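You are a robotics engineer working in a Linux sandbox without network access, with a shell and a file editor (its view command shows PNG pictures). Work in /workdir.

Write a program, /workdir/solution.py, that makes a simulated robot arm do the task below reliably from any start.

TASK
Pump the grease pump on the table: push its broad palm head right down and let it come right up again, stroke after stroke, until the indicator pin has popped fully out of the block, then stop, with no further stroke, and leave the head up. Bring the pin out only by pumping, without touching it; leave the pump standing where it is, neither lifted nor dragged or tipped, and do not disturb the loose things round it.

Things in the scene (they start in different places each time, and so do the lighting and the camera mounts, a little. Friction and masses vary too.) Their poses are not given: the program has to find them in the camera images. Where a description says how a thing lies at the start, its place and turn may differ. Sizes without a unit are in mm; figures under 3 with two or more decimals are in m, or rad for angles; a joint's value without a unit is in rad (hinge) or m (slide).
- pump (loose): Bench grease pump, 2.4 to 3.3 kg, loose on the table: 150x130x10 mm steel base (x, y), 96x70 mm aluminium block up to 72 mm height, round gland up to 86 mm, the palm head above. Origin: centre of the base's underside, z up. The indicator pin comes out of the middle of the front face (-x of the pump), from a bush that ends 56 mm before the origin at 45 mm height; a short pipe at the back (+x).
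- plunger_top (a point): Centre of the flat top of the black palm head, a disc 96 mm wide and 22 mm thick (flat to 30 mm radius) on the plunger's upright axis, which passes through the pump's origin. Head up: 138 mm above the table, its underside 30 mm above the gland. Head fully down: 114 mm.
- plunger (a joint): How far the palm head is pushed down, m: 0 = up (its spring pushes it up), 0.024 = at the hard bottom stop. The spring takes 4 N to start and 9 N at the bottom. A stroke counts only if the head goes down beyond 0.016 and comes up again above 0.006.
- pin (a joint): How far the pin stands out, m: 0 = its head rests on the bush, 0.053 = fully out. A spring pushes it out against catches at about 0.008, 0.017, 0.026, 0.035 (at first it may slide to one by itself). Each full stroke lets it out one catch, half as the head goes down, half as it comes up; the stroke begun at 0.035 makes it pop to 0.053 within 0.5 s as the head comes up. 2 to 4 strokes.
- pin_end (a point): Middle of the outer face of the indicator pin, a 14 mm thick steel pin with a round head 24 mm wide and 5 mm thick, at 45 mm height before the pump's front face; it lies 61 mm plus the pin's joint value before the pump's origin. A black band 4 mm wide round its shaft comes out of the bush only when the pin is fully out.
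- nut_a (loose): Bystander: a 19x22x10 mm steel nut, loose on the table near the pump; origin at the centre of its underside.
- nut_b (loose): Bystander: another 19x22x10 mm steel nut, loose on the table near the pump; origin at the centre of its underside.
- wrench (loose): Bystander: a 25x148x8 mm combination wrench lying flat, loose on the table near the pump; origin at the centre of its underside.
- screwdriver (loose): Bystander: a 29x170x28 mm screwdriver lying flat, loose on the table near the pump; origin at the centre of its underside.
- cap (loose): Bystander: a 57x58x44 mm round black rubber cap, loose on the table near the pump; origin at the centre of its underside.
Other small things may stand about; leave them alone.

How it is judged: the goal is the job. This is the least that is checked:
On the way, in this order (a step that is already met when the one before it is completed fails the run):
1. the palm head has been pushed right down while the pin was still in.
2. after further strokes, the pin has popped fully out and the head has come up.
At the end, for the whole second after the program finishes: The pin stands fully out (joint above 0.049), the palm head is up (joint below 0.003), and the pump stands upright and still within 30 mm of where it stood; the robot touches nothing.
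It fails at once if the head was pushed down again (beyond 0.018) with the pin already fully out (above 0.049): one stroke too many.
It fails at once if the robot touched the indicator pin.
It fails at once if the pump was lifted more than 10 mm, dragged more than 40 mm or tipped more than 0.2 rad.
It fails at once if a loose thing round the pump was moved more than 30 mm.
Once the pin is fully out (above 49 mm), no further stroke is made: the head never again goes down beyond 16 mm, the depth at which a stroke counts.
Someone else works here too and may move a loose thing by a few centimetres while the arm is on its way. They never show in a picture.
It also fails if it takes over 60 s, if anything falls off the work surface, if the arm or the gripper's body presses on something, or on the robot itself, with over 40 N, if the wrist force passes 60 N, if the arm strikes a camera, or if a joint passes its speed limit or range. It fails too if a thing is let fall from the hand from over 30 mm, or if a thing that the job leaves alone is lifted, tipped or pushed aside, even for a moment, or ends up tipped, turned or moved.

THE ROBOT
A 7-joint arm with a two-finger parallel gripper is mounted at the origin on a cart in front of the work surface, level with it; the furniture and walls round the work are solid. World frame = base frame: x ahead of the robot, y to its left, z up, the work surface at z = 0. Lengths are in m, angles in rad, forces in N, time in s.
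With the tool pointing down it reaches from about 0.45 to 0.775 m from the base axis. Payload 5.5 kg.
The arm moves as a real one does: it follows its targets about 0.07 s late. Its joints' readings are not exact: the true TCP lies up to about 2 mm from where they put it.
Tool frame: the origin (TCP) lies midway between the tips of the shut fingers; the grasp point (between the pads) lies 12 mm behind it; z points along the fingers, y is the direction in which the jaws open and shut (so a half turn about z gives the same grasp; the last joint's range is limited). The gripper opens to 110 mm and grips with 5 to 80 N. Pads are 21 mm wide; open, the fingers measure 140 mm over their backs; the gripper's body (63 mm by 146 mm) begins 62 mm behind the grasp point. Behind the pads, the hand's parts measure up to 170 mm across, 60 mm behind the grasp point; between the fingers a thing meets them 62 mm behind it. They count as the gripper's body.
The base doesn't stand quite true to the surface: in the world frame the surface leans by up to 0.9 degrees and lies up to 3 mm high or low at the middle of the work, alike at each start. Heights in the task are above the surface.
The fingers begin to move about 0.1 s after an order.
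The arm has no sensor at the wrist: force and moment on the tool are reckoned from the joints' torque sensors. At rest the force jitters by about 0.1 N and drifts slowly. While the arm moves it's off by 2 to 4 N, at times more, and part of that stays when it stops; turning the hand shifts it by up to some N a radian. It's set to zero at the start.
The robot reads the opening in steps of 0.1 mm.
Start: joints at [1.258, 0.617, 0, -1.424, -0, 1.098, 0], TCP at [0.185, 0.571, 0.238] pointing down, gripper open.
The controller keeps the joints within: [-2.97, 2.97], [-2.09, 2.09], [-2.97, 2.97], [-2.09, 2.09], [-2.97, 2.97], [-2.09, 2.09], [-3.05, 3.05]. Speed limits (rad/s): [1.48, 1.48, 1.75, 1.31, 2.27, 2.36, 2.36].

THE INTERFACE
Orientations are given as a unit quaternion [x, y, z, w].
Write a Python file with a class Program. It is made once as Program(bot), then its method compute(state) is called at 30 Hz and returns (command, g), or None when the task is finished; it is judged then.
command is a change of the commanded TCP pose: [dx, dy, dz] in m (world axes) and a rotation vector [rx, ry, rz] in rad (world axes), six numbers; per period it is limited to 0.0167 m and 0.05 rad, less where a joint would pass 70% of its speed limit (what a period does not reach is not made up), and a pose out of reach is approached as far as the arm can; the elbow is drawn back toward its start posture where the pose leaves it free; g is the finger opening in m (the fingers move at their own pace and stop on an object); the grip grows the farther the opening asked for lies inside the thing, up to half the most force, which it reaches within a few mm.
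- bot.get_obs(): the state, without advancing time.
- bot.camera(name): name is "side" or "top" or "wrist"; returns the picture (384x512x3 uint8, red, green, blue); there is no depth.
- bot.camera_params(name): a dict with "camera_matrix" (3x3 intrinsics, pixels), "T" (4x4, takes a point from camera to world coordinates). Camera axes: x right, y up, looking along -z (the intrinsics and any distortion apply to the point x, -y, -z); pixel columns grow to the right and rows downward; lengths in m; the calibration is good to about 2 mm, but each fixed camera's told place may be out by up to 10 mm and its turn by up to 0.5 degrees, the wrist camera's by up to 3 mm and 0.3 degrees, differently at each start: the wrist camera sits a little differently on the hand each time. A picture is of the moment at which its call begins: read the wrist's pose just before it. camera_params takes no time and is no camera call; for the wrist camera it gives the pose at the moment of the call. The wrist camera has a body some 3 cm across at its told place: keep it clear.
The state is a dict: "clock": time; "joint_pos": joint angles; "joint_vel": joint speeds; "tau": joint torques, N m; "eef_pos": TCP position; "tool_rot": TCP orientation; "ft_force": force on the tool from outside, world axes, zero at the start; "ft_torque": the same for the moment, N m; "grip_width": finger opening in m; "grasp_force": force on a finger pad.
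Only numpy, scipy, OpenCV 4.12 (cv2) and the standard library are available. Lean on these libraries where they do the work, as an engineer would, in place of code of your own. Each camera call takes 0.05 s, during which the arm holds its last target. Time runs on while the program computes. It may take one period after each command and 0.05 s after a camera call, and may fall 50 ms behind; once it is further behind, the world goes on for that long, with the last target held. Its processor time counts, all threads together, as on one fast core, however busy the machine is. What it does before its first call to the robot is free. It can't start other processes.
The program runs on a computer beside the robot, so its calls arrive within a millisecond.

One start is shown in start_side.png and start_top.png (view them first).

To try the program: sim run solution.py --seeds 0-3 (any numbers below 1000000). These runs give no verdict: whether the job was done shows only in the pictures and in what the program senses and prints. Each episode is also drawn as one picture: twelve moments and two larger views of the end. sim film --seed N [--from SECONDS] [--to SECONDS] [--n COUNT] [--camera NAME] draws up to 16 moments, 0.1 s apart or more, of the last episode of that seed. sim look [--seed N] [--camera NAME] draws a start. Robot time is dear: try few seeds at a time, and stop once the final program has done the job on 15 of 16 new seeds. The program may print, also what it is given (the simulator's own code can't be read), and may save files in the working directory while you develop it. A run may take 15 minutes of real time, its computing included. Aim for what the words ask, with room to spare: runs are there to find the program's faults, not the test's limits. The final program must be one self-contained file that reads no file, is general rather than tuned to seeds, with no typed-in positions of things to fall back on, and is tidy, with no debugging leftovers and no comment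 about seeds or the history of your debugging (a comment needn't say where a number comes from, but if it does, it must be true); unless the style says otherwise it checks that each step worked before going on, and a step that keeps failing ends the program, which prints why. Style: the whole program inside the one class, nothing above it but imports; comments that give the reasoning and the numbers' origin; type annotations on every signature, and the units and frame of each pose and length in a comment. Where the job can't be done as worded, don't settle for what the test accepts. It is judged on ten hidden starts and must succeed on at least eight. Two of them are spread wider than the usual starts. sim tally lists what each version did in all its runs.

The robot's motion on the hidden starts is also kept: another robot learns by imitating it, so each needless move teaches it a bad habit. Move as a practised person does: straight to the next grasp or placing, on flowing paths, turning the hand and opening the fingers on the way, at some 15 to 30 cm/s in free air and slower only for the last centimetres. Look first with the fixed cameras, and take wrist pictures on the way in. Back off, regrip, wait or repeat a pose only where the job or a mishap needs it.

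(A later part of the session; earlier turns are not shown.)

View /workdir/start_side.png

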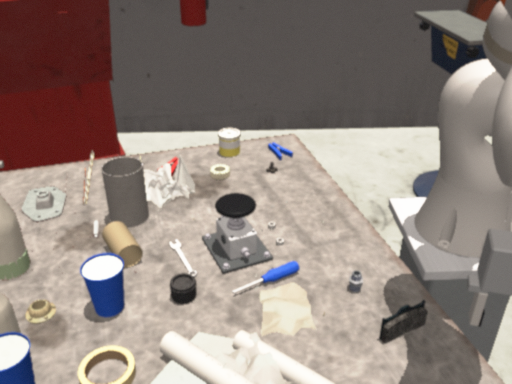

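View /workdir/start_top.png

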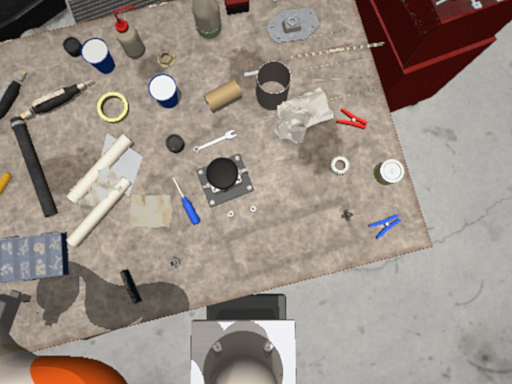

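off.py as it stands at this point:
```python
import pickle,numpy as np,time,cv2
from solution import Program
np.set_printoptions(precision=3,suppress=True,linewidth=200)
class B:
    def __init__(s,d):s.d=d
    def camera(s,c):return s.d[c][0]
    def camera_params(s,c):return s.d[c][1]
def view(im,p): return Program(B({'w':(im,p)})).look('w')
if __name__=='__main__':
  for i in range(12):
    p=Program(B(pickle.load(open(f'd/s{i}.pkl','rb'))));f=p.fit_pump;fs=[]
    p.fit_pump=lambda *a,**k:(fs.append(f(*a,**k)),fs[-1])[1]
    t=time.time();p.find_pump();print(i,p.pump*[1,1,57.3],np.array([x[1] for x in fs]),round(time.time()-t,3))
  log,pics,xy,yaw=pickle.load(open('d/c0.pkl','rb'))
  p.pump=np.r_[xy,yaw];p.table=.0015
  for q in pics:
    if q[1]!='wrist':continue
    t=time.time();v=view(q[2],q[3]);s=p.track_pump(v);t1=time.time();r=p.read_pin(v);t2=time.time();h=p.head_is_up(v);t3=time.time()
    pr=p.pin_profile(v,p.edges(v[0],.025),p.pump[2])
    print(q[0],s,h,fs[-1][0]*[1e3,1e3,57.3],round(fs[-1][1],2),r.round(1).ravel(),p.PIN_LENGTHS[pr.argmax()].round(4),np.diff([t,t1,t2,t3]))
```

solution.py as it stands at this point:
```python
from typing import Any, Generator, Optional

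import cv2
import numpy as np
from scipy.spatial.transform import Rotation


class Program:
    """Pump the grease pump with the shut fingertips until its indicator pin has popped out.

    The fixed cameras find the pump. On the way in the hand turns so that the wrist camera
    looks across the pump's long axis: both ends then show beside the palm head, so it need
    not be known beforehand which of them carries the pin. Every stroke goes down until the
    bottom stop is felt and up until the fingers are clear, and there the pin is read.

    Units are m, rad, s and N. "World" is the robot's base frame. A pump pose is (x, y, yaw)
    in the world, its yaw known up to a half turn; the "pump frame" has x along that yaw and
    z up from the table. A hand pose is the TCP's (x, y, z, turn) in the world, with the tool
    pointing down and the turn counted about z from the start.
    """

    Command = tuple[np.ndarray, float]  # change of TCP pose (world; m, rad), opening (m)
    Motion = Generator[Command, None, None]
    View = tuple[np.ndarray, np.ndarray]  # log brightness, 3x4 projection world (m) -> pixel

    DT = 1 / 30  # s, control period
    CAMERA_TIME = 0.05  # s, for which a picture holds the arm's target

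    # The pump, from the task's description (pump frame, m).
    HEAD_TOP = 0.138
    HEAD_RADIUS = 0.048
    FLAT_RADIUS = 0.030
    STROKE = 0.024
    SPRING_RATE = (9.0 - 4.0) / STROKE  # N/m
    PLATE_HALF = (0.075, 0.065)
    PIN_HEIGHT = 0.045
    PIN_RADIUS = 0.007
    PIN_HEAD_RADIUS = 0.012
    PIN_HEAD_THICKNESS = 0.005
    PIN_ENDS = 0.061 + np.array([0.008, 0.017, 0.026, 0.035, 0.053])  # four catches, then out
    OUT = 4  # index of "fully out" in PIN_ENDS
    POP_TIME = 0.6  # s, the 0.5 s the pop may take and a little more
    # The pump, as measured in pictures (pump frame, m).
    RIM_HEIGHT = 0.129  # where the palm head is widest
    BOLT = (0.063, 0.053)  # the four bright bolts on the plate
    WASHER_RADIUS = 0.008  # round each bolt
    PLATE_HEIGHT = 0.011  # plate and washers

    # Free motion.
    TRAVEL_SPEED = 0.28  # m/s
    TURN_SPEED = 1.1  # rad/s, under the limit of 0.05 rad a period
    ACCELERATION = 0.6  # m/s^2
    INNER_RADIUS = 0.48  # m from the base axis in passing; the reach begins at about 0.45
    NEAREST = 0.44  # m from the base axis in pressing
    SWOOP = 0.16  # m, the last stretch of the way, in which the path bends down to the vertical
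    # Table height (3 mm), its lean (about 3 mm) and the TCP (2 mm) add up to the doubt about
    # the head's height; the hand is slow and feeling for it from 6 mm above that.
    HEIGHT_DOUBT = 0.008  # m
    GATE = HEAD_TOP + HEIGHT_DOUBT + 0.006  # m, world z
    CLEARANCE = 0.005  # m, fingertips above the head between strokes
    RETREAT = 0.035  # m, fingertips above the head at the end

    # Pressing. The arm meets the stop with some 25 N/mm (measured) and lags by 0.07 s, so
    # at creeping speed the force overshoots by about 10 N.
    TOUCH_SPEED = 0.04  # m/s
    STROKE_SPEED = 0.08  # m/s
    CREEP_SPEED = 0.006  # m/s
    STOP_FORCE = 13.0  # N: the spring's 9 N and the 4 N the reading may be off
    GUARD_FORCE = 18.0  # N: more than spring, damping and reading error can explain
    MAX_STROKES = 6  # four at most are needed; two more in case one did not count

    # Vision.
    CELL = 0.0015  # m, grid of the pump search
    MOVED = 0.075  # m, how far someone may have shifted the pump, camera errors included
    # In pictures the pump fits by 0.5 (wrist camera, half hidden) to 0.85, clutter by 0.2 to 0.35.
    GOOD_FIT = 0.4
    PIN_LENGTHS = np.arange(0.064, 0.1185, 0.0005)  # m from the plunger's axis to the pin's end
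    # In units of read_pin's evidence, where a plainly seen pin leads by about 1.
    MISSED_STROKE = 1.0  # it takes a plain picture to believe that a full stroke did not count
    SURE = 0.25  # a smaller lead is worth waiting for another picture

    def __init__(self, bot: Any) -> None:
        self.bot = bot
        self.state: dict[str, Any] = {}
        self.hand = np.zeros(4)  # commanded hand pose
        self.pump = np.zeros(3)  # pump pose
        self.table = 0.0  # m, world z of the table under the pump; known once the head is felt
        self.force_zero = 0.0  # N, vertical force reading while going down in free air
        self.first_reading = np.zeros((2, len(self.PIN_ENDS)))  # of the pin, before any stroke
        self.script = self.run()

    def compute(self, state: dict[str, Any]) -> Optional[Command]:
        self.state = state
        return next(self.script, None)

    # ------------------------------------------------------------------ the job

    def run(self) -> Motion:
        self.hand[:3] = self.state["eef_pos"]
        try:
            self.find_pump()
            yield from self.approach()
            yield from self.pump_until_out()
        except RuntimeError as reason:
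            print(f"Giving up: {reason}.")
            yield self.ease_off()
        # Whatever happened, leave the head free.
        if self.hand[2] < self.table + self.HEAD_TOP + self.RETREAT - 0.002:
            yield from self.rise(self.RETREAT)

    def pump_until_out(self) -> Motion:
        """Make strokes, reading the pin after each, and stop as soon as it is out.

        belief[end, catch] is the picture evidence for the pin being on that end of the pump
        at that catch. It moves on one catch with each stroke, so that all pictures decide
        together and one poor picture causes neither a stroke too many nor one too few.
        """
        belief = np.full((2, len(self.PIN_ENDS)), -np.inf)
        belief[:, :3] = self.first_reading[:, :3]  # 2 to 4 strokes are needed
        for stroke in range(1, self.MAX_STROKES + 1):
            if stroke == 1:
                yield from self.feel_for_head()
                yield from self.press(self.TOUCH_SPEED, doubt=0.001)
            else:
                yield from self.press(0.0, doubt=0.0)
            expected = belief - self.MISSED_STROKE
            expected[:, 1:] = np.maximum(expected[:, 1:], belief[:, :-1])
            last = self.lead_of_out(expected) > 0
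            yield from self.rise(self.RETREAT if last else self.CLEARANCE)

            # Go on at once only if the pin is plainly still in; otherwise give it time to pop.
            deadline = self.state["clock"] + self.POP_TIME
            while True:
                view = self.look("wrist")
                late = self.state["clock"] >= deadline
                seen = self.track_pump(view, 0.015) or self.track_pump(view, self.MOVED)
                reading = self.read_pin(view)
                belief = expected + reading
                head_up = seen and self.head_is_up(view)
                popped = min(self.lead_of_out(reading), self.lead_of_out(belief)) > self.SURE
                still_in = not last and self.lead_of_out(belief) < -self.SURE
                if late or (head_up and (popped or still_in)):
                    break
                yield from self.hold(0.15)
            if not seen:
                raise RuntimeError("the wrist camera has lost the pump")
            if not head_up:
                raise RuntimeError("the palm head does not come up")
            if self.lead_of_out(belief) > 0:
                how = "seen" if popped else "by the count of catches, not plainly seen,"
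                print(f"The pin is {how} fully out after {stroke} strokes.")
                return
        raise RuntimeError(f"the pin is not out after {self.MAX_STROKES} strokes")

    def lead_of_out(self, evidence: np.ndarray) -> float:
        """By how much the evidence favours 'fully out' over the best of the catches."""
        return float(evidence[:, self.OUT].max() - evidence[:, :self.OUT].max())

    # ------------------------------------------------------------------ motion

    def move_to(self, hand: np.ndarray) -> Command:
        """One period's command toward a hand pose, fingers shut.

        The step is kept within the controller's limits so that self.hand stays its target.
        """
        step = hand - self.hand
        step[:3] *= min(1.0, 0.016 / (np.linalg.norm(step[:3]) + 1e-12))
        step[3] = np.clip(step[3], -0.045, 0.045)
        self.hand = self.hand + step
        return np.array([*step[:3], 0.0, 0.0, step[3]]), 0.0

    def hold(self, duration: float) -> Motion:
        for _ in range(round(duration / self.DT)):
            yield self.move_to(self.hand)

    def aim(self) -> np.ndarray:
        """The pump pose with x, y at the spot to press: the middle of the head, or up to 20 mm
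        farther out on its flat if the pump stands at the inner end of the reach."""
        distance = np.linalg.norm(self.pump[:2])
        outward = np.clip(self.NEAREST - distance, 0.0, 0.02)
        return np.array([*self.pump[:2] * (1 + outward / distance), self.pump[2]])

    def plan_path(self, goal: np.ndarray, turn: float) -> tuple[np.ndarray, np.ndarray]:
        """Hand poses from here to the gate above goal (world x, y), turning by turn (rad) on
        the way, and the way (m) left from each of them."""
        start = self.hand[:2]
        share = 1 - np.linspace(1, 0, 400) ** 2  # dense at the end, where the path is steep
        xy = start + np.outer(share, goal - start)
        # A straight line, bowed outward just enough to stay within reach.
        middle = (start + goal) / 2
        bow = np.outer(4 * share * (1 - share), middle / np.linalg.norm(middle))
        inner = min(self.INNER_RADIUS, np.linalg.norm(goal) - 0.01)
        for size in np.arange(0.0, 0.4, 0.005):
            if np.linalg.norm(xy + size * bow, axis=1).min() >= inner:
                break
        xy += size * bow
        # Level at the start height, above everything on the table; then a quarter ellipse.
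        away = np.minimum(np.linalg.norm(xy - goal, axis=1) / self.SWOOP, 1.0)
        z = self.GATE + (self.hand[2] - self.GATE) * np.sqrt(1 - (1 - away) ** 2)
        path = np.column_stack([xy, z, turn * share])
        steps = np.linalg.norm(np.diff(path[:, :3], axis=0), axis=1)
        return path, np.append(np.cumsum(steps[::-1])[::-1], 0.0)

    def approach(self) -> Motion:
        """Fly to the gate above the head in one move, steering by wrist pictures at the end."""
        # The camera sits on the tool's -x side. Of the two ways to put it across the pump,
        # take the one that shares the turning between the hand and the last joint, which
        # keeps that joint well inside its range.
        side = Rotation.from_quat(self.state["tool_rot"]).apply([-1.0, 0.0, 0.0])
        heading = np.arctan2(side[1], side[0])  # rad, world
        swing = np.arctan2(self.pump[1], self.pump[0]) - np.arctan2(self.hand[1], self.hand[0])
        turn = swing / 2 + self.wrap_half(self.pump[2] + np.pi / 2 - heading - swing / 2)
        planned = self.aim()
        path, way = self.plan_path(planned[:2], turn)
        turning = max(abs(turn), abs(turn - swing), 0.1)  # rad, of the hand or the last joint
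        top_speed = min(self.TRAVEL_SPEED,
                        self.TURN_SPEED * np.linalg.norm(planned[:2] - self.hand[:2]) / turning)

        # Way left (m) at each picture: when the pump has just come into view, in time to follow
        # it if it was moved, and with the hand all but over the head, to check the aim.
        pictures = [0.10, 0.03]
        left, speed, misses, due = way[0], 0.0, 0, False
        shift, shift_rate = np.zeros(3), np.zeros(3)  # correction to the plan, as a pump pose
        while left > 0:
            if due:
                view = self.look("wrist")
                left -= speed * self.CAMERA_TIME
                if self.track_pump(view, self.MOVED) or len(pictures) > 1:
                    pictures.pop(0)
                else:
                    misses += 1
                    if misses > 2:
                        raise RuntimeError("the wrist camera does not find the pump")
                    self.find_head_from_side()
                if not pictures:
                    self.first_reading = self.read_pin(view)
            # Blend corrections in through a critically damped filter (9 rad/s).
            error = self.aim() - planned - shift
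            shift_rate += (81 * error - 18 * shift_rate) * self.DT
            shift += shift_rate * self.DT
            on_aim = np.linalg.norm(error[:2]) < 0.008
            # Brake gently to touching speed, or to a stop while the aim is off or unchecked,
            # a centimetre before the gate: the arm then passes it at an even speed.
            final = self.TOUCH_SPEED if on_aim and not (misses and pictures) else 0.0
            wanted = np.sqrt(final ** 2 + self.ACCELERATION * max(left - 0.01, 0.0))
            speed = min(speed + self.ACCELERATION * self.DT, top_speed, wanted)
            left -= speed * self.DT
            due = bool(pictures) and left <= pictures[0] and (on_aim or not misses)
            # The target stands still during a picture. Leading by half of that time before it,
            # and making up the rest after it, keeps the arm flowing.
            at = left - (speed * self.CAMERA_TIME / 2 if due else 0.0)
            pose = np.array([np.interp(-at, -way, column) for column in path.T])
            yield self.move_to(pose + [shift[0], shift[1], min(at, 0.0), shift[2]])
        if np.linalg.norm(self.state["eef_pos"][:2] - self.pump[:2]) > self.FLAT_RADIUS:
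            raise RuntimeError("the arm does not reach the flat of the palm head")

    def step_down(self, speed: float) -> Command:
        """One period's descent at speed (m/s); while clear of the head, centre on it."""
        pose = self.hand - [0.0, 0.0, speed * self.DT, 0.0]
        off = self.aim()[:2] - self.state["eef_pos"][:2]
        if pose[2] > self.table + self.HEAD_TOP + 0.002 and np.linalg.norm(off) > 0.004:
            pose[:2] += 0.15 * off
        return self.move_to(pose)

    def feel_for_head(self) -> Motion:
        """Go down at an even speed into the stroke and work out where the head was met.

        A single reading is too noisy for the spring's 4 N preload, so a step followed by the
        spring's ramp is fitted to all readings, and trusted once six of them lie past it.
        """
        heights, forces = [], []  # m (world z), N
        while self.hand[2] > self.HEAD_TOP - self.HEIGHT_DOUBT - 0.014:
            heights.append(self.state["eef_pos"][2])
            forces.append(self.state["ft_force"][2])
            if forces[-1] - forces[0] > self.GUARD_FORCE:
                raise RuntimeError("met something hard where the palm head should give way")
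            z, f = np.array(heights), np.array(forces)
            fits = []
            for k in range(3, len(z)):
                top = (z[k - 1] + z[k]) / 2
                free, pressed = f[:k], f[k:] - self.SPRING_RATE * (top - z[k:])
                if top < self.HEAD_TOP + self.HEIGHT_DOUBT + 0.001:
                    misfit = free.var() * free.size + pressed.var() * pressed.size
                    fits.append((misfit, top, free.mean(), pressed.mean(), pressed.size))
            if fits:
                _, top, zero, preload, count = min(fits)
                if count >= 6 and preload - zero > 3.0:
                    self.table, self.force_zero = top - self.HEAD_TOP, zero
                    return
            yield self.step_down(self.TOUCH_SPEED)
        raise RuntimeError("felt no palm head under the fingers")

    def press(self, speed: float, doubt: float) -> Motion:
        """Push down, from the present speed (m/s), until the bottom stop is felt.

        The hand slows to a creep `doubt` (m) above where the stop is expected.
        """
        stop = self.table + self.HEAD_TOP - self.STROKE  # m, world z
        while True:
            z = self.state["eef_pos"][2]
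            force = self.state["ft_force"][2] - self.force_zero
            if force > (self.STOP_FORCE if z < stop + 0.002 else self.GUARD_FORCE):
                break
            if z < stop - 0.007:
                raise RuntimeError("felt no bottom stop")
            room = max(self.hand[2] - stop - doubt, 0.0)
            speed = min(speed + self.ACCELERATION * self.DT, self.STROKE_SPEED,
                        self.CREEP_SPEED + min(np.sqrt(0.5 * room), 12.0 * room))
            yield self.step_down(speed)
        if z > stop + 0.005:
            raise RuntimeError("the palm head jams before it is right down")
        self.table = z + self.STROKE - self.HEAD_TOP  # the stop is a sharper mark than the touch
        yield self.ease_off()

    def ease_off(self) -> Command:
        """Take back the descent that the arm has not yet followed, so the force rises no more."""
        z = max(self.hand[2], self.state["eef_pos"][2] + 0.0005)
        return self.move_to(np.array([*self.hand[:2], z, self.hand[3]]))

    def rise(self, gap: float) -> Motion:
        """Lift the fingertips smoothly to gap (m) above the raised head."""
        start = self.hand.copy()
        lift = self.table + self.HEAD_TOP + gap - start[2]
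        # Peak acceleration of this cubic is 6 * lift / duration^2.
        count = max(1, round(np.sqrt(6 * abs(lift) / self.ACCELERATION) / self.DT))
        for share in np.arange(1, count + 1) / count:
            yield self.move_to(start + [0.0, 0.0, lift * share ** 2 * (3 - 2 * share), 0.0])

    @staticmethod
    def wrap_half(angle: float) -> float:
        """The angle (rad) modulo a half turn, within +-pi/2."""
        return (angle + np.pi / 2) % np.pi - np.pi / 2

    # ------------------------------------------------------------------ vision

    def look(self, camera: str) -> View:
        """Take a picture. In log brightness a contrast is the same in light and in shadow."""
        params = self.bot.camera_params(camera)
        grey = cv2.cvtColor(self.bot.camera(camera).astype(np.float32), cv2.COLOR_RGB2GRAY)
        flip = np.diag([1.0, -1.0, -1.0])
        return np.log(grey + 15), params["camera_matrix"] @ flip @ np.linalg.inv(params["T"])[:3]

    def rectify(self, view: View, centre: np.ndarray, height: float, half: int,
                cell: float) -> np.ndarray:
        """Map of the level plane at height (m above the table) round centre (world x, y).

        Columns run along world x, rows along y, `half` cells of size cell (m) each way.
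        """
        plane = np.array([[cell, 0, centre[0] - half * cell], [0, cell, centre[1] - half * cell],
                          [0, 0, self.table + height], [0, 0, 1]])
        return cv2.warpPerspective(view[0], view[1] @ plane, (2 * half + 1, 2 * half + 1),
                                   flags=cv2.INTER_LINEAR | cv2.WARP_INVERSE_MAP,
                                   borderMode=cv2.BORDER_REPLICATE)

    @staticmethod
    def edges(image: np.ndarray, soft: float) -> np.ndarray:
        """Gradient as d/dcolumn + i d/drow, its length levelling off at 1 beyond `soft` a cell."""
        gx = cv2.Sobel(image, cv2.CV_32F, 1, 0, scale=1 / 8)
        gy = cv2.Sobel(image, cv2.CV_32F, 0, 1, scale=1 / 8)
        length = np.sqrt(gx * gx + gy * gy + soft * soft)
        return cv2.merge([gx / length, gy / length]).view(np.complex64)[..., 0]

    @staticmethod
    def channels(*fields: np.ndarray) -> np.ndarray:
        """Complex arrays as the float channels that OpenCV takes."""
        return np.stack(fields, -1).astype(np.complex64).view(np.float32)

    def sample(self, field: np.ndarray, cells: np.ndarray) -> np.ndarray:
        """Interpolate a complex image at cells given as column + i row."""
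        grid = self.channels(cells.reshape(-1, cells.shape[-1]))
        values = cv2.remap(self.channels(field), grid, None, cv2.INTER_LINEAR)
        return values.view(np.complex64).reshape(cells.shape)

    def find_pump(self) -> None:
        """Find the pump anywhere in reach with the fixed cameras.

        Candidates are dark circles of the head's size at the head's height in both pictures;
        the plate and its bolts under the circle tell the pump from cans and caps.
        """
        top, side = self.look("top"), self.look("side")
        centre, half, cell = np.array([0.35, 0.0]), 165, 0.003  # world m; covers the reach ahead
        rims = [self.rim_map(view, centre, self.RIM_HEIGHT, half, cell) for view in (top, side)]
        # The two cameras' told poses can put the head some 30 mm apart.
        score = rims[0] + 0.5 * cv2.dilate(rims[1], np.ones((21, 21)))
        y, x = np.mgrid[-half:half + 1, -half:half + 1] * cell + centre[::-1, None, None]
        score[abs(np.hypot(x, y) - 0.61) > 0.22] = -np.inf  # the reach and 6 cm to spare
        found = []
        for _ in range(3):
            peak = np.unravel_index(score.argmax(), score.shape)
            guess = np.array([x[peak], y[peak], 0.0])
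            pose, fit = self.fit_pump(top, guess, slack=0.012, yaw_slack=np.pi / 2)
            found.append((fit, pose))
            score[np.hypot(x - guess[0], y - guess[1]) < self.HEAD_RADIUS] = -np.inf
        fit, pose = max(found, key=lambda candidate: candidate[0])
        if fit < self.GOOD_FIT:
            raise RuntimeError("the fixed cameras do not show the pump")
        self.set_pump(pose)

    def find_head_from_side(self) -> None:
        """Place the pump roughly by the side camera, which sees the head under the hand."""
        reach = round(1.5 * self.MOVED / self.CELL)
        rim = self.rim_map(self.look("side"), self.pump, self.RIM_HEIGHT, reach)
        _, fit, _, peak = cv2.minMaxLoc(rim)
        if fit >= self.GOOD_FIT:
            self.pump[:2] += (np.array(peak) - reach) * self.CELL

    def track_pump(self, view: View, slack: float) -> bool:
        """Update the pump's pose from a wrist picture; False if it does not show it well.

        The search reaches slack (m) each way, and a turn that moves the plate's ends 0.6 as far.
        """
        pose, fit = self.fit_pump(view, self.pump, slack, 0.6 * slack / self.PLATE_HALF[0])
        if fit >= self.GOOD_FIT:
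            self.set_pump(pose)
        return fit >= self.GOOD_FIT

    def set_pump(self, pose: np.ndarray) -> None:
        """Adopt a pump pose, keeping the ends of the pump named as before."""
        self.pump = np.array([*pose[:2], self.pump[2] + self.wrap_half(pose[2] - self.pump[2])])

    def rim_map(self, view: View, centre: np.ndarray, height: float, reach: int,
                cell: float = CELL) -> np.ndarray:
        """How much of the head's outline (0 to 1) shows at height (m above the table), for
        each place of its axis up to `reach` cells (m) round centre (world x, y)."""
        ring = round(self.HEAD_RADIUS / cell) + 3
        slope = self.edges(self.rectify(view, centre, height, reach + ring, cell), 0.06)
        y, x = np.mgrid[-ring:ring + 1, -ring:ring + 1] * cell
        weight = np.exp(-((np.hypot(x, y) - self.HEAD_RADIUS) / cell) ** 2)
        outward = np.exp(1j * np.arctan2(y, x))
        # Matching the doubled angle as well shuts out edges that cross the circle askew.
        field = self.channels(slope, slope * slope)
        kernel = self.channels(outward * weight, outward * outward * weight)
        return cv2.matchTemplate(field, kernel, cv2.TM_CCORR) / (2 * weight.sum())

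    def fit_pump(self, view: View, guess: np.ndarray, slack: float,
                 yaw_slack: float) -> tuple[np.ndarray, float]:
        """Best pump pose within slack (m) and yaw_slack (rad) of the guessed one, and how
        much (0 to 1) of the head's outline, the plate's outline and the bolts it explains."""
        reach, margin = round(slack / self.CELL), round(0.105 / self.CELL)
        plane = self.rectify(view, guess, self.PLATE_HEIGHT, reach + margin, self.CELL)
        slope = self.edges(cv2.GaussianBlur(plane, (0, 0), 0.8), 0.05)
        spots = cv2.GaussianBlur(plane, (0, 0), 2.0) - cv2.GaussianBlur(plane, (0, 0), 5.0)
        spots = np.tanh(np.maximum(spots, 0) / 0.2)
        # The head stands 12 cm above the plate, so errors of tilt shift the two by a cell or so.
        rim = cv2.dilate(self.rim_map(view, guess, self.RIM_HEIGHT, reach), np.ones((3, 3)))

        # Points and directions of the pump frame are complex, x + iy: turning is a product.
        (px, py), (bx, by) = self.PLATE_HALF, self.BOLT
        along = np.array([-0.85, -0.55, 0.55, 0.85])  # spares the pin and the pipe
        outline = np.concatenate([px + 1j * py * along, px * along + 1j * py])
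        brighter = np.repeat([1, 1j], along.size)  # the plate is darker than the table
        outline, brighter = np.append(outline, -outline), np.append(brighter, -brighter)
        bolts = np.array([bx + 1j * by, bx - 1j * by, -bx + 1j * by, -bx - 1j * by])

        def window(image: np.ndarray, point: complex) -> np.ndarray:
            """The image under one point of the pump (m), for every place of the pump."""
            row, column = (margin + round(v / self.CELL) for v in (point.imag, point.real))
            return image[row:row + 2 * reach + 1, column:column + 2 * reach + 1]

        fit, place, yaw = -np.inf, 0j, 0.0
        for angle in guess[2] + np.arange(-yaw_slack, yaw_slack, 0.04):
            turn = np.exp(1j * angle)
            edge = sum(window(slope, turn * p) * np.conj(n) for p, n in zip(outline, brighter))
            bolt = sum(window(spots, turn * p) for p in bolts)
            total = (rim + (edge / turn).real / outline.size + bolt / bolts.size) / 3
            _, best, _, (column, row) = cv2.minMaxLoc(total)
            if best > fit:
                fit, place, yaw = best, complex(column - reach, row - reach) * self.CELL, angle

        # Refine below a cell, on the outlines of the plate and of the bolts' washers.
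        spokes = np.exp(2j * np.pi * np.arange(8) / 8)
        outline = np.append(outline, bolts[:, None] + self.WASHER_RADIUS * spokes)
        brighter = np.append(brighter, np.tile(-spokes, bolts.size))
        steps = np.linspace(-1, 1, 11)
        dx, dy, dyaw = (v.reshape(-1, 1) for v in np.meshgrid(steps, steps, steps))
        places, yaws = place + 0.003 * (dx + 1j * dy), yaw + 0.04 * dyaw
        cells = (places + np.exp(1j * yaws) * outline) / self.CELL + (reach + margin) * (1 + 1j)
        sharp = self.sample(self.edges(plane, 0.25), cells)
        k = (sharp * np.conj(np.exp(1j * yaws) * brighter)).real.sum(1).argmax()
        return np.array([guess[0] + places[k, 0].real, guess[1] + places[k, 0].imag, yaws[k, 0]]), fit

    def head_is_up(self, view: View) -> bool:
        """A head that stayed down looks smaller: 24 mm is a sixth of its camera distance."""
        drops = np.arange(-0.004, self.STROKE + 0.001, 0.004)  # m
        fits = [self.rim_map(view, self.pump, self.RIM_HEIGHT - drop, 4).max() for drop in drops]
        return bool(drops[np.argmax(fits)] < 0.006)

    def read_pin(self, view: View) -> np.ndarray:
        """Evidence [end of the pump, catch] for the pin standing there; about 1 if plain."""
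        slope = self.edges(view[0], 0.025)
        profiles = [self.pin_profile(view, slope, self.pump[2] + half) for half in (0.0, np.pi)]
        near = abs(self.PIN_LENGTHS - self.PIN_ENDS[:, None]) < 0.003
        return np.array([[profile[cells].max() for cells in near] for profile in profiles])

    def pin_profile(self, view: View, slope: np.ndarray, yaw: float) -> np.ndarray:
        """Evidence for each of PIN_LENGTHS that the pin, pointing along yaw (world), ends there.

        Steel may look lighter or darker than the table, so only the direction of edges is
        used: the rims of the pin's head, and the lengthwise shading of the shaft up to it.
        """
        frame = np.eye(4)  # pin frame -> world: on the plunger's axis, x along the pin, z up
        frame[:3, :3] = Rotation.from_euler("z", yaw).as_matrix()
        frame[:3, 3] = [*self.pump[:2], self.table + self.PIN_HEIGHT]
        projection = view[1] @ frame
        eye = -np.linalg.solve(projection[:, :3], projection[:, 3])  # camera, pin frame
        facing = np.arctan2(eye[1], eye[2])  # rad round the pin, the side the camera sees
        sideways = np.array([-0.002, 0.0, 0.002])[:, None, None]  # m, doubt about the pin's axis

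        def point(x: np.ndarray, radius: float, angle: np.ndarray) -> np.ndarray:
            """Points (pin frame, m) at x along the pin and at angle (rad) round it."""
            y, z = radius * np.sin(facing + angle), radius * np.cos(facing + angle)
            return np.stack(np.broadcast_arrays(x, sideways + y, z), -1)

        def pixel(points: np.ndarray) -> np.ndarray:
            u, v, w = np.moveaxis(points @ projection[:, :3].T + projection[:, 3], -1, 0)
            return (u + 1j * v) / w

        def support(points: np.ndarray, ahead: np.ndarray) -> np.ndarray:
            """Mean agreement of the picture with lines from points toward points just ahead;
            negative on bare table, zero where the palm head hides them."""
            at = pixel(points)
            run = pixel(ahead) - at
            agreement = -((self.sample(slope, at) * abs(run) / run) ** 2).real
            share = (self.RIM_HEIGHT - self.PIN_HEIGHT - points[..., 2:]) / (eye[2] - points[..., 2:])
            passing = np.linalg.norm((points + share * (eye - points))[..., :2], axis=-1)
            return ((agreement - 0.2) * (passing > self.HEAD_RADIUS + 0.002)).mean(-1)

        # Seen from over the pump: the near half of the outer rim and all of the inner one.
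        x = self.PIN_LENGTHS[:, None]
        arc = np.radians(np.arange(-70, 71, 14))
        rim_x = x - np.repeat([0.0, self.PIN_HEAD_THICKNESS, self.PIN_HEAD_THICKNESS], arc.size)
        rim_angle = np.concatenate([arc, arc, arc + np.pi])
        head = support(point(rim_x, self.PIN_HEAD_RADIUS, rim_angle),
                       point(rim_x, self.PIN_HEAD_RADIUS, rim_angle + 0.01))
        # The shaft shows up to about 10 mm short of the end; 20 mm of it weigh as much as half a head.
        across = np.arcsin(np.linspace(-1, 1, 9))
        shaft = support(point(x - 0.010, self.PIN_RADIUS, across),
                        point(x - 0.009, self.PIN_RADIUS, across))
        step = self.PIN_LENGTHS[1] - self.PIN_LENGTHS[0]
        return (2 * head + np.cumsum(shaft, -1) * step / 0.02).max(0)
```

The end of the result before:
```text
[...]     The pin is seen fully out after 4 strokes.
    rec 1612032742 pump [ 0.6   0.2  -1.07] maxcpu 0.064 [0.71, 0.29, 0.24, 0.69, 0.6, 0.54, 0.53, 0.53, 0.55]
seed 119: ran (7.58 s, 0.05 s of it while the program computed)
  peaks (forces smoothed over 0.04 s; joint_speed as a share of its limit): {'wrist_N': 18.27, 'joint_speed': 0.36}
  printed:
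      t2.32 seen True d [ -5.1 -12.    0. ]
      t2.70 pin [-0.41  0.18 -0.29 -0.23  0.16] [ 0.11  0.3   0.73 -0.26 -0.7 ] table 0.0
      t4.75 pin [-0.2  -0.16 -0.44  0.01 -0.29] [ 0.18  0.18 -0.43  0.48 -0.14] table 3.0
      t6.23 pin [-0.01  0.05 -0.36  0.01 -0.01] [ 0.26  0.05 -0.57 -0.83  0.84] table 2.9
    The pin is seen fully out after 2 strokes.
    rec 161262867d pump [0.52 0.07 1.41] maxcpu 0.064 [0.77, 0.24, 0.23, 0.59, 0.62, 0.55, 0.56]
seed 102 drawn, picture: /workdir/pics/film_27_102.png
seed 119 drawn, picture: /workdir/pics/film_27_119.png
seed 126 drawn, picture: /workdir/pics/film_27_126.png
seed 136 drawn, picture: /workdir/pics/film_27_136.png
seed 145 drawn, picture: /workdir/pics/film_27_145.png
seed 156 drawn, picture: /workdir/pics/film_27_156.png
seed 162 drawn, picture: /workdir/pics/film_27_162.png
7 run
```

```bash
cd /workdir; cat > ov.py <<'E'
from off import *
import glob,sys
rows=[]
for f in sorted(glob.glob(sys.argv[1])):
    log,pics=pickle.load(open(f,'rb'));w=[q for q in pics if q[0]=='wrist' and q[4] is not None];t=[]
    for q in ([w[0],w[1]]+w[-3:]):
        p=Program(None);p.pump=q[4][0].copy();p.table=q[4][2];v=view(q[1],q[2]);ok=p.track_pump(v,.075 if p.table==0 else .015);r=p.read_pin(v)
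        im=q[1][:,:,::-1].copy();im=(255*(im/255)**.7).astype(np.uint8)
        def pr(x,y,z):
            c=p.pump[0]+1j*p.pump[1]+np.exp(1j*p.pump[2])*(x+1j*y);a=v[1]@[c.real,c.imag,z+p.table,1];return (int(round(a[0]/a[2])),int(round(a[1]/a[2])))
        for sx in(1,-1):
            for sy in(1,-1): cv2.circle(im,pr(sx*.075,sy*.065,.01),2,(0,255,0),-1)
        e,k=np.unravel_index(r.argmax(),r.shape);L=p.PIN_ENDS[k]*(1-2*e)
        for sy in(1,-1):cv2.line(im,pr(L,sy*.014,.045),pr(L,sy*.022,.045),(0,0,255),1)
        im=im[70:310,70:470].copy();cv2.putText(im,f'{ok} k{k} {r.max():.2f} yaw{p.pump[2]*57.3:.1f}',(5,15),0,.5,(0,255,255));t.append(im)
    rows.append(np.hstack(t))
cv2.imwrite('m.png',np.vstack(rows[:8]))
if len(rows)>8:cv2.imwrite('m2.png',np.vstack(rows[8:16]))
E
python3 ov.py 'd/r*'
```

View /workdir/m.png

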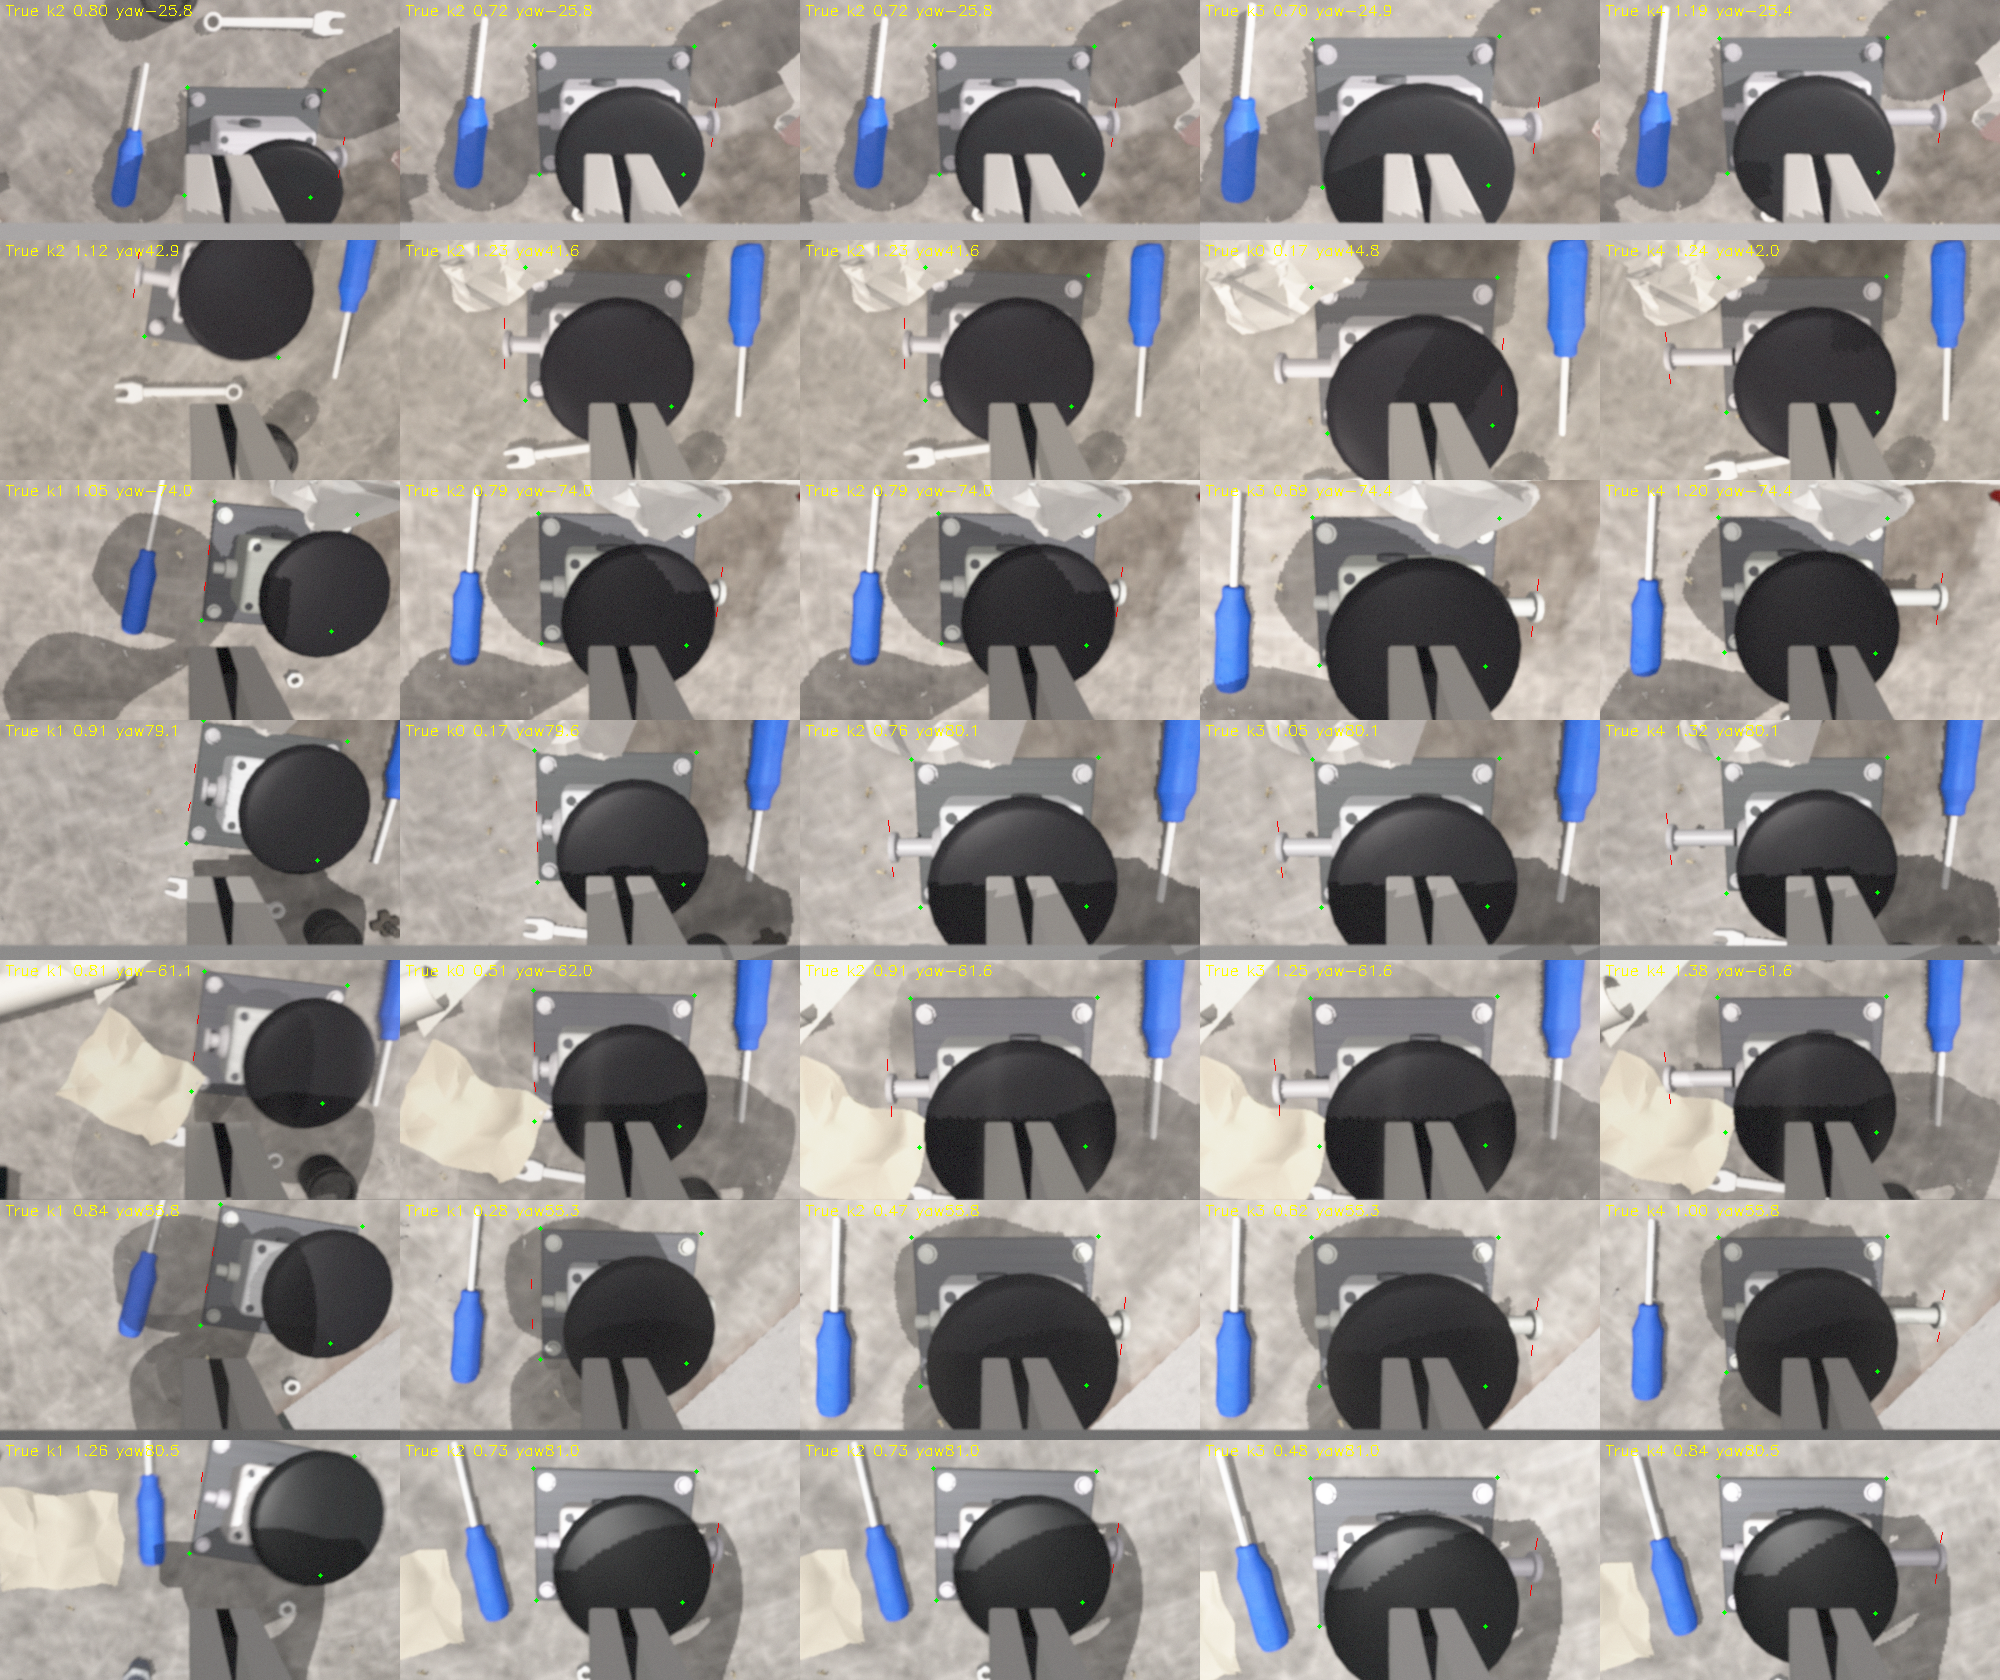

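```bash
cd /workdir; python3 - <<'E'
s=open('solution.py').read()
def rep(a,b):
    global s
    assert s.count(a)==1,a
    s=s.replace(a,b)
rep("np.array([-0.85, -0.55, 0.55, 0.85])","np.array([-0.9, -0.6, -0.3, 0.3, 0.6, 0.9])")
rep("yaw + 0.04 * dyaw","yaw + 0.05 * dyaw")
rep("np.array([-0.002, 0.0, 0.002])[:, None, None]","np.linspace(-0.004, 0.004, 5)[:, None, None]")
rep("HEIGHT_DOUBT = 0.008","HEIGHT_DOUBT = 0.010")
rep("its lean (about 3 mm)","its lean (5 mm in 0.3 m)")
rep("from 6 mm above that","from 5 mm above that")
rep("HEIGHT_DOUBT + 0.006","HEIGHT_DOUBT + 0.005")
open('solution.py','w').write(s)
E
cat > re.tmp <<'E'
from off import *
import glob
for f in sorted(glob.glob('d/r*')):
    log,pics=pickle.load(open(f,'rb'));w=[q for q in pics if q[0]=='wrist' and q[4] is not None];print(f)
    for q in w:
        p=Program(None);p.pump=q[4][0].copy();p.table=q[4][2];v=view(q[1],q[2]);t=time.process_time();po,fit=p.fit_pump(v,p.pump,*((.075,.6) if p.table==0 else (.015,.12)));p.set_pump(po);r=p.read_pin(v);t=time.process_time()-t
        drops=np.arange(-0.008,0.0121,.004)
        print((p.pump*[1e3,1e3,57.3]).round(1),round(fit,2),r.round(1).ravel(),round(t,3),np.array([p.rim_map(v,p.pump,p.RIM_HEIGHT-d,4).max() for d in drops]).round(2))
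E
mv re.tmp replay.py; python3 replay.py
```

```bash
cd /workdir; mkdir -p old; mv d/r* old/; python3 mkdev.py '[0.0,0.055,0.25]'; sim run dev.py --seeds 0,162;  python3 mkdev.py '[0.045,-0.04,-0.25]'; sim run dev.py --seeds 1,145
```

```text
d/r16100881d7.pkl
[566.  -98.4 -25.9] 0.41 [ 0.   0.2  0.8  0.  -0.9 -0.6  0.8 -0.2 -0.5 -0.7] 0.082 [0.46 0.49 0.48 0.47 0.42 0.35]
[566.9 -98.1 -25.8] 0.62 [ 0.   0.   0.7  0.1 -0.7 -0.3  0.1 -0.4 -0.4 -0. ] 0.074 [0.42 0.57 0.7  0.7  0.59 0.43]
[567.8 -99.6 -24.7] 0.52 [ 0.  -0.2 -0.   0.6 -0.6 -0.2 -0.1 -0.4 -0.3 -0.5] 0.033 [0.38 0.52 0.59 0.58 0.45 0.37]
[567.2 -99.  -25.5] 0.56 [ 0.  -0.3 -0.7 -0.5  1.1 -0.2  0.  -0.3 -0.3 -0.2] 0.045 [0.44 0.53 0.68 0.67 0.57 0.44]
d/r1610088474.pkl
[ 629.6 -158.4   43.2] 0.6 [-0.9 -0.1  1.1  0.2 -0.4  0.   0.4  0.2 -0.  -0.3] 0.076 [0.58 0.77 0.87 0.92 0.88 0.76]
[ 627.2 -155.7   41.8] 0.59 [-0.6 -0.3  1.2  0.2 -0.4  0.2  0.1 -0.1 -0.5 -0.4] 0.07 [0.42 0.58 0.71 0.68 0.58 0.44]
[ 626.3 -155.7   42.1] 0.5 [-0.7 -0.7 -0.3  1.  -0.2  0.2  0.1 -0.2 -0.4 -0.1] 0.031 [0.39 0.56 0.67 0.59 0.43 0.34]
[ 626.3 -155.4   41.9] 0.5 [-0.4 -0.9 -0.8 -0.6  1.2  0.2  0.1 -0.1 -0.4 -0.4] 0.031 [0.44 0.62 0.69 0.66 0.47 0.38]
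d/r1610088598.pkl
[ 647.6 -166.5  -74. ] 0.68 [ 0.   0.   0.   0.3 -0.3 -0.7  1.1  0.8 -0.6 -0.8] 0.072 [0.77 0.91 0.93 0.9  0.67 0.46]
[ 647.3 -166.8  -74. ] 0.65 [ 0.1  0.2  0.8 -0.  -0.7 -0.5  0.2 -0.3 -0.4  0. ] 0.08 [0.57 0.67 0.72 0.61 0.48 0.38]
[ 647.6 -167.1  -74. ] 0.5 [ 0.1  0.1 -0.3  0.8 -0.3 -0.3 -0.1 -0.2 -0.  -0.2] 0.033 [0.52 0.69 0.67 0.48 0.35 0.29]
[ 647.3 -166.5  -73.8] 0.57 [ 0.2 -0.1 -0.8 -0.6  1.2 -0.3 -0.1 -0.3  0.1 -0.3] 0.036 [0.56 0.69 0.69 0.55 0.42 0.33]
d/r16101576f8.pkl
[ 642.2 -175.8   79.5] 0.67 [ 0.5  1.  -0.6 -0.8 -0.9  0.   0.   0.   0.2  0.2] 0.07 [0.51 0.68 0.83 0.92 0.88 0.75]
[ 642.2 -176.7   79.7] 0.63 [ 0.2 -0.  -0.5 -0.6 -0.6  0.   0.1 -0.2 -0.5 -0. ] 0.075 [0.42 0.53 0.65 0.7  0.64 0.5 ]
[ 641.6 -176.4   79.6] 0.48 [-0.3  0.5  0.  -0.4 -0.6  0.1  0.1 -0.3 -0.6  0.1] 0.029 [0.37 0.48 0.6  0.62 0.52 0.4 ]
[ 641.6 -176.7   79.6] 0.49 [-0.6 -0.4  0.8  0.3 -0.4  0.1  0.  -0.3 -0.5  0.1] 0.031 [0.37 0.49 0.6  0.61 0.52 0.39]
[ 641.  -177.    80.1] 0.51 [-0.8 -0.7 -0.3  1.  -0.1  0.1  0.  -0.3 -0.5  0.1] 0.033 [0.37 0.46 0.61 0.6  0.5  0.4 ]
[ 641.6 -177.    80.1] 0.55 [-0.3 -0.8 -0.7 -0.5  1.3  0.1 -0.1 -0.3 -0.5 -0.1] 0.032 [0.44 0.56 0.69 0.69 0.59 0.42]
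d/r1612032742.pkl
[606.8 195.9 -61. ] 0.68 [ 0.   0.   0.   0.4 -0.   0.1  0.8  0.5 -0.9 -1.1] 0.069 [0.83 0.91 0.92 0.85 0.69 0.56]
[604.7 197.7 -61.7] 0.64 [ 0.2  0.2 -0.3 -0.7  0.1  0.5  0.2 -0.7 -0.6 -0.7] 0.075 [0.64 0.72 0.66 0.55 0.41 0.35]
[604.1 198.6 -62. ] 0.53 [ 0.1  0.1 -0.2 -0.4 -0.  -0.2  0.6  0.  -0.6 -0.6] 0.033 [0.43 0.61 0.66 0.58 0.43 0.34]
[603.8 198.3 -62. ] 0.53 [ 0.1  0.1 -0.2 -0.4  0.  -0.5 -0.4  0.8  0.3 -0.3] 0.037 [0.43 0.6  0.67 0.57 0.44 0.33]
[604.1 198.  -61.6] 0.53 [ 0.1  0.1 -0.2 -0.3  0.  -0.7 -0.6 -0.2  1.3  0. ] 0.033 [0.43 0.59 0.67 0.57 0.43 0.35]
[604.1 197.7 -61.6] 0.54 [ 0.1 -0.1 -0.3 -0.4  0.1 -0.5 -0.9 -0.7 -0.3  1.4] 0.031 [0.47 0.64 0.71 0.64 0.47 0.38]
d/r16120420d0.pkl
[ 412.4 -153.9   55.8] 0.65 [-0.7  0.9  0.6 -0.6 -0.8  0.   0.   0.   0.3 -0.2] 0.07 [0.62 0.81 0.91 0.93 0.89 0.76]
[ 412.4 -154.2   55.8] 0.66 [-0.5  0.3 -0.5 -0.1 -0.5  0.   0.3  0.1 -0.3 -0.7] 0.071 [0.39 0.55 0.66 0.7  0.63 0.49]
[ 412.1 -154.5   55.9] 0.55 [-0.1  0.2 -0.2 -0.7 -0.3  0.2 -0.1  0.5 -0.2 -0.7] 0.029 [0.42 0.54 0.64 0.61 0.49 0.39]
[ 412.1 -154.2   55.8] 0.56 [-0.1  0.2 -0.3 -0.7 -0.3  0.2  0.  -0.3  0.5 -0.5] 0.024 [0.42 0.55 0.65 0.63 0.48 0.4 ]
[ 412.1 -153.9   55.3] 0.64 [-0.1  0.1 -0.1 -0.6 -0.4  0.2 -0.1 -0.4 -0.7  1. ] 0.027 [0.43 0.58 0.68 0.66 0.54 0.42]
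d/r161262867d.pkl
[521.6  66.3  80.5] 0.62 [-0.8  1.3  0.5 -0.6  0.2  0.   0.   0.   0.3 -0.5] 0.078 [0.86 0.92 0.94 0.88 0.71 0.5 ]
[521.6  68.7  80.5] 0.65 [-0.4  0.2 -0.3 -0.3  0.1  0.1  0.3  0.7 -0.2 -0.7] 0.08 [0.63 0.74 0.7  0.55 0.43 0.36]
[521.6  69.3  81. ] 0.55 [-0.1 -0.1 -0.4  0.  -0.2  0.2  0.2 -0.4  0.5 -0.1] 0.027 [0.5  0.66 0.67 0.48 0.36 0.29]
[521.9  69.3  81. ] 0.58 [-0.   0.1 -0.3  0.   0.   0.2  0.  -0.6 -0.8  0.9] 0.03 [0.53 0.68 0.69 0.57 0.4  0.33]
```

```text
seed 0: ran (9.42 s, 0.07 s of it while the program computed)
  peaks (forces smoothed over 0.04 s; joint_speed as a share of its limit): {'wrist_N': 15.67, 'joint_speed': 0.36}
  printed:
      t2.74 seen True d [ -5.1  -54.   -13.75]
      t3.12 pin [ 0.07 -0.12 -0.44 -0.43 -0.28] [-0.65  0.3   0.23 -0.2  -0.5 ] table 0.0
      t5.34 pin [ 0.   -0.03 -0.35 -0.39 -0.03] [-0.62 -0.43  1.01  0.71 -0.21] table 1.5
      t6.59 pin [ 0.    0.   -0.31 -0.38  0.03] [-0.66 -0.81 -0.38  1.05  0.25] table 1.6
      t8.07 pin [ 0.02 -0.08 -0.38 -0.45 -0.29] [-0.43 -1.   -0.96 -0.38  1.42] table 1.6
    The pin is seen fully out after 3 strokes.
    rec 1622936893 pump [ 0.63 -0.03 -0.13] maxcpu 0.079 [0.87, 0.17, 0.19, 0.43, 0.65, 0.57, 0.56, 0.57]
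seed 162: ran (8.44 s, 0.07 s of it while the program computed)
  peaks (forces smoothed over 0.04 s; joint_speed as a share of its limit): {'wrist_N': 18.16, 'joint_speed': 0.36}
  printed:
      t2.77 seen False d [0. 0. 0.]
      t3.16 seen True d [  9.  -54.  -14.9]
      t3.16 pin [ 0.02  0.12  0.68 -0.14 -0.72] [-0.6   0.87 -0.33 -0.59 -0.6 ] table 0.0
      t5.61 pin [ 0.04 -0.12  0.03  0.67 -0.58] [-0.2  -0.11 -0.41 -0.33 -0.38] table 0.5
      t7.09 pin [ 0.   -0.34 -0.7  -0.46  1.2 ] [-0.32 -0.06 -0.23 -0.27 -0.16] table 0.4
    The pin is seen fully out after 2 strokes.
    rec 162283642c pump [ 0.57 -0.1  -0.44] maxcpu 0.079 [0.78, 0.22, 0.26, 0.34, 0.45, 0.5, 0.55]
seed 0 drawn, picture: /workdir/pics/film_29_0.png
seed 162 drawn, picture: /workdir/pics/film_29_162.png
2 run
seed 1: ran (8.23 s, 0.07 s of it while the program computed)
  peaks (forces smoothed over 0.04 s; joint_speed as a share of its limit): {'wrist_N': 17.26, 'joint_speed': 0.37}
  printed:
      t2.83 seen True d [-39.6  28.8  14.9]
      t3.22 pin [-0.14 -0.36  0.63  0.36 -0.56] [-0.27 -0.13 -0.32 -0.31  0.16] table 0.0
      t5.40 pin [ 0.01 -0.18 -0.05  0.81 -0.36] [ 0.04 -0.11 -0.59 -0.48 -0.17] table 1.8
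      t6.88 pin [ 0.   -0.41 -0.54 -0.55  1.18] [-0.3  -0.11 -0.41 -0.39  0.19] table 1.8
    The pin is seen fully out after 2 strokes.
    rec 1625764304 pump [ 0.57 -0.01  0.18] maxcpu 0.077 [0.83, 0.22, 0.26, 0.52, 0.55, 0.54, 0.56]
seed 145: ran (9.02 s, 0.06 s of it while the program computed)
  peaks (forces smoothed over 0.04 s; joint_speed as a share of its limit): {'wrist_N': 14.38, 'joint_speed': 0.56}
  printed:
      t3.46 seen True d [-40.2   34.8   14.33]
      t3.88 pin [ 0.18 -0.26  0.61  0.45 -0.7 ] [-0.29 -0.   -0.32 -0.21 -0.12] table 0.0
      t6.09 pin [ 0.17  0.14 -0.33  0.67 -0.3 ] [-0.16 -0.06 -0.27 -0.02 -0.13] table -0.4
      t7.67 pin [ 0.2  -0.04 -0.62 -0.74  1.2 ] [-0.3  -0.01 -0.33 -0.01 -0.29] table -0.4
    The pin is seen fully out after 2 strokes.
    rec 1625661225 pump [ 0.65 -0.17 -1.3 ] maxcpu 0.082 [0.81, 0.25, 0.22, 0.6, 0.56, 0.5, 0.57]
seed 1 drawn, picture: /workdir/pics/film_31_1.png
seed 145 drawn, picture: /workdir/pics/film_31_145.png
2 run
```

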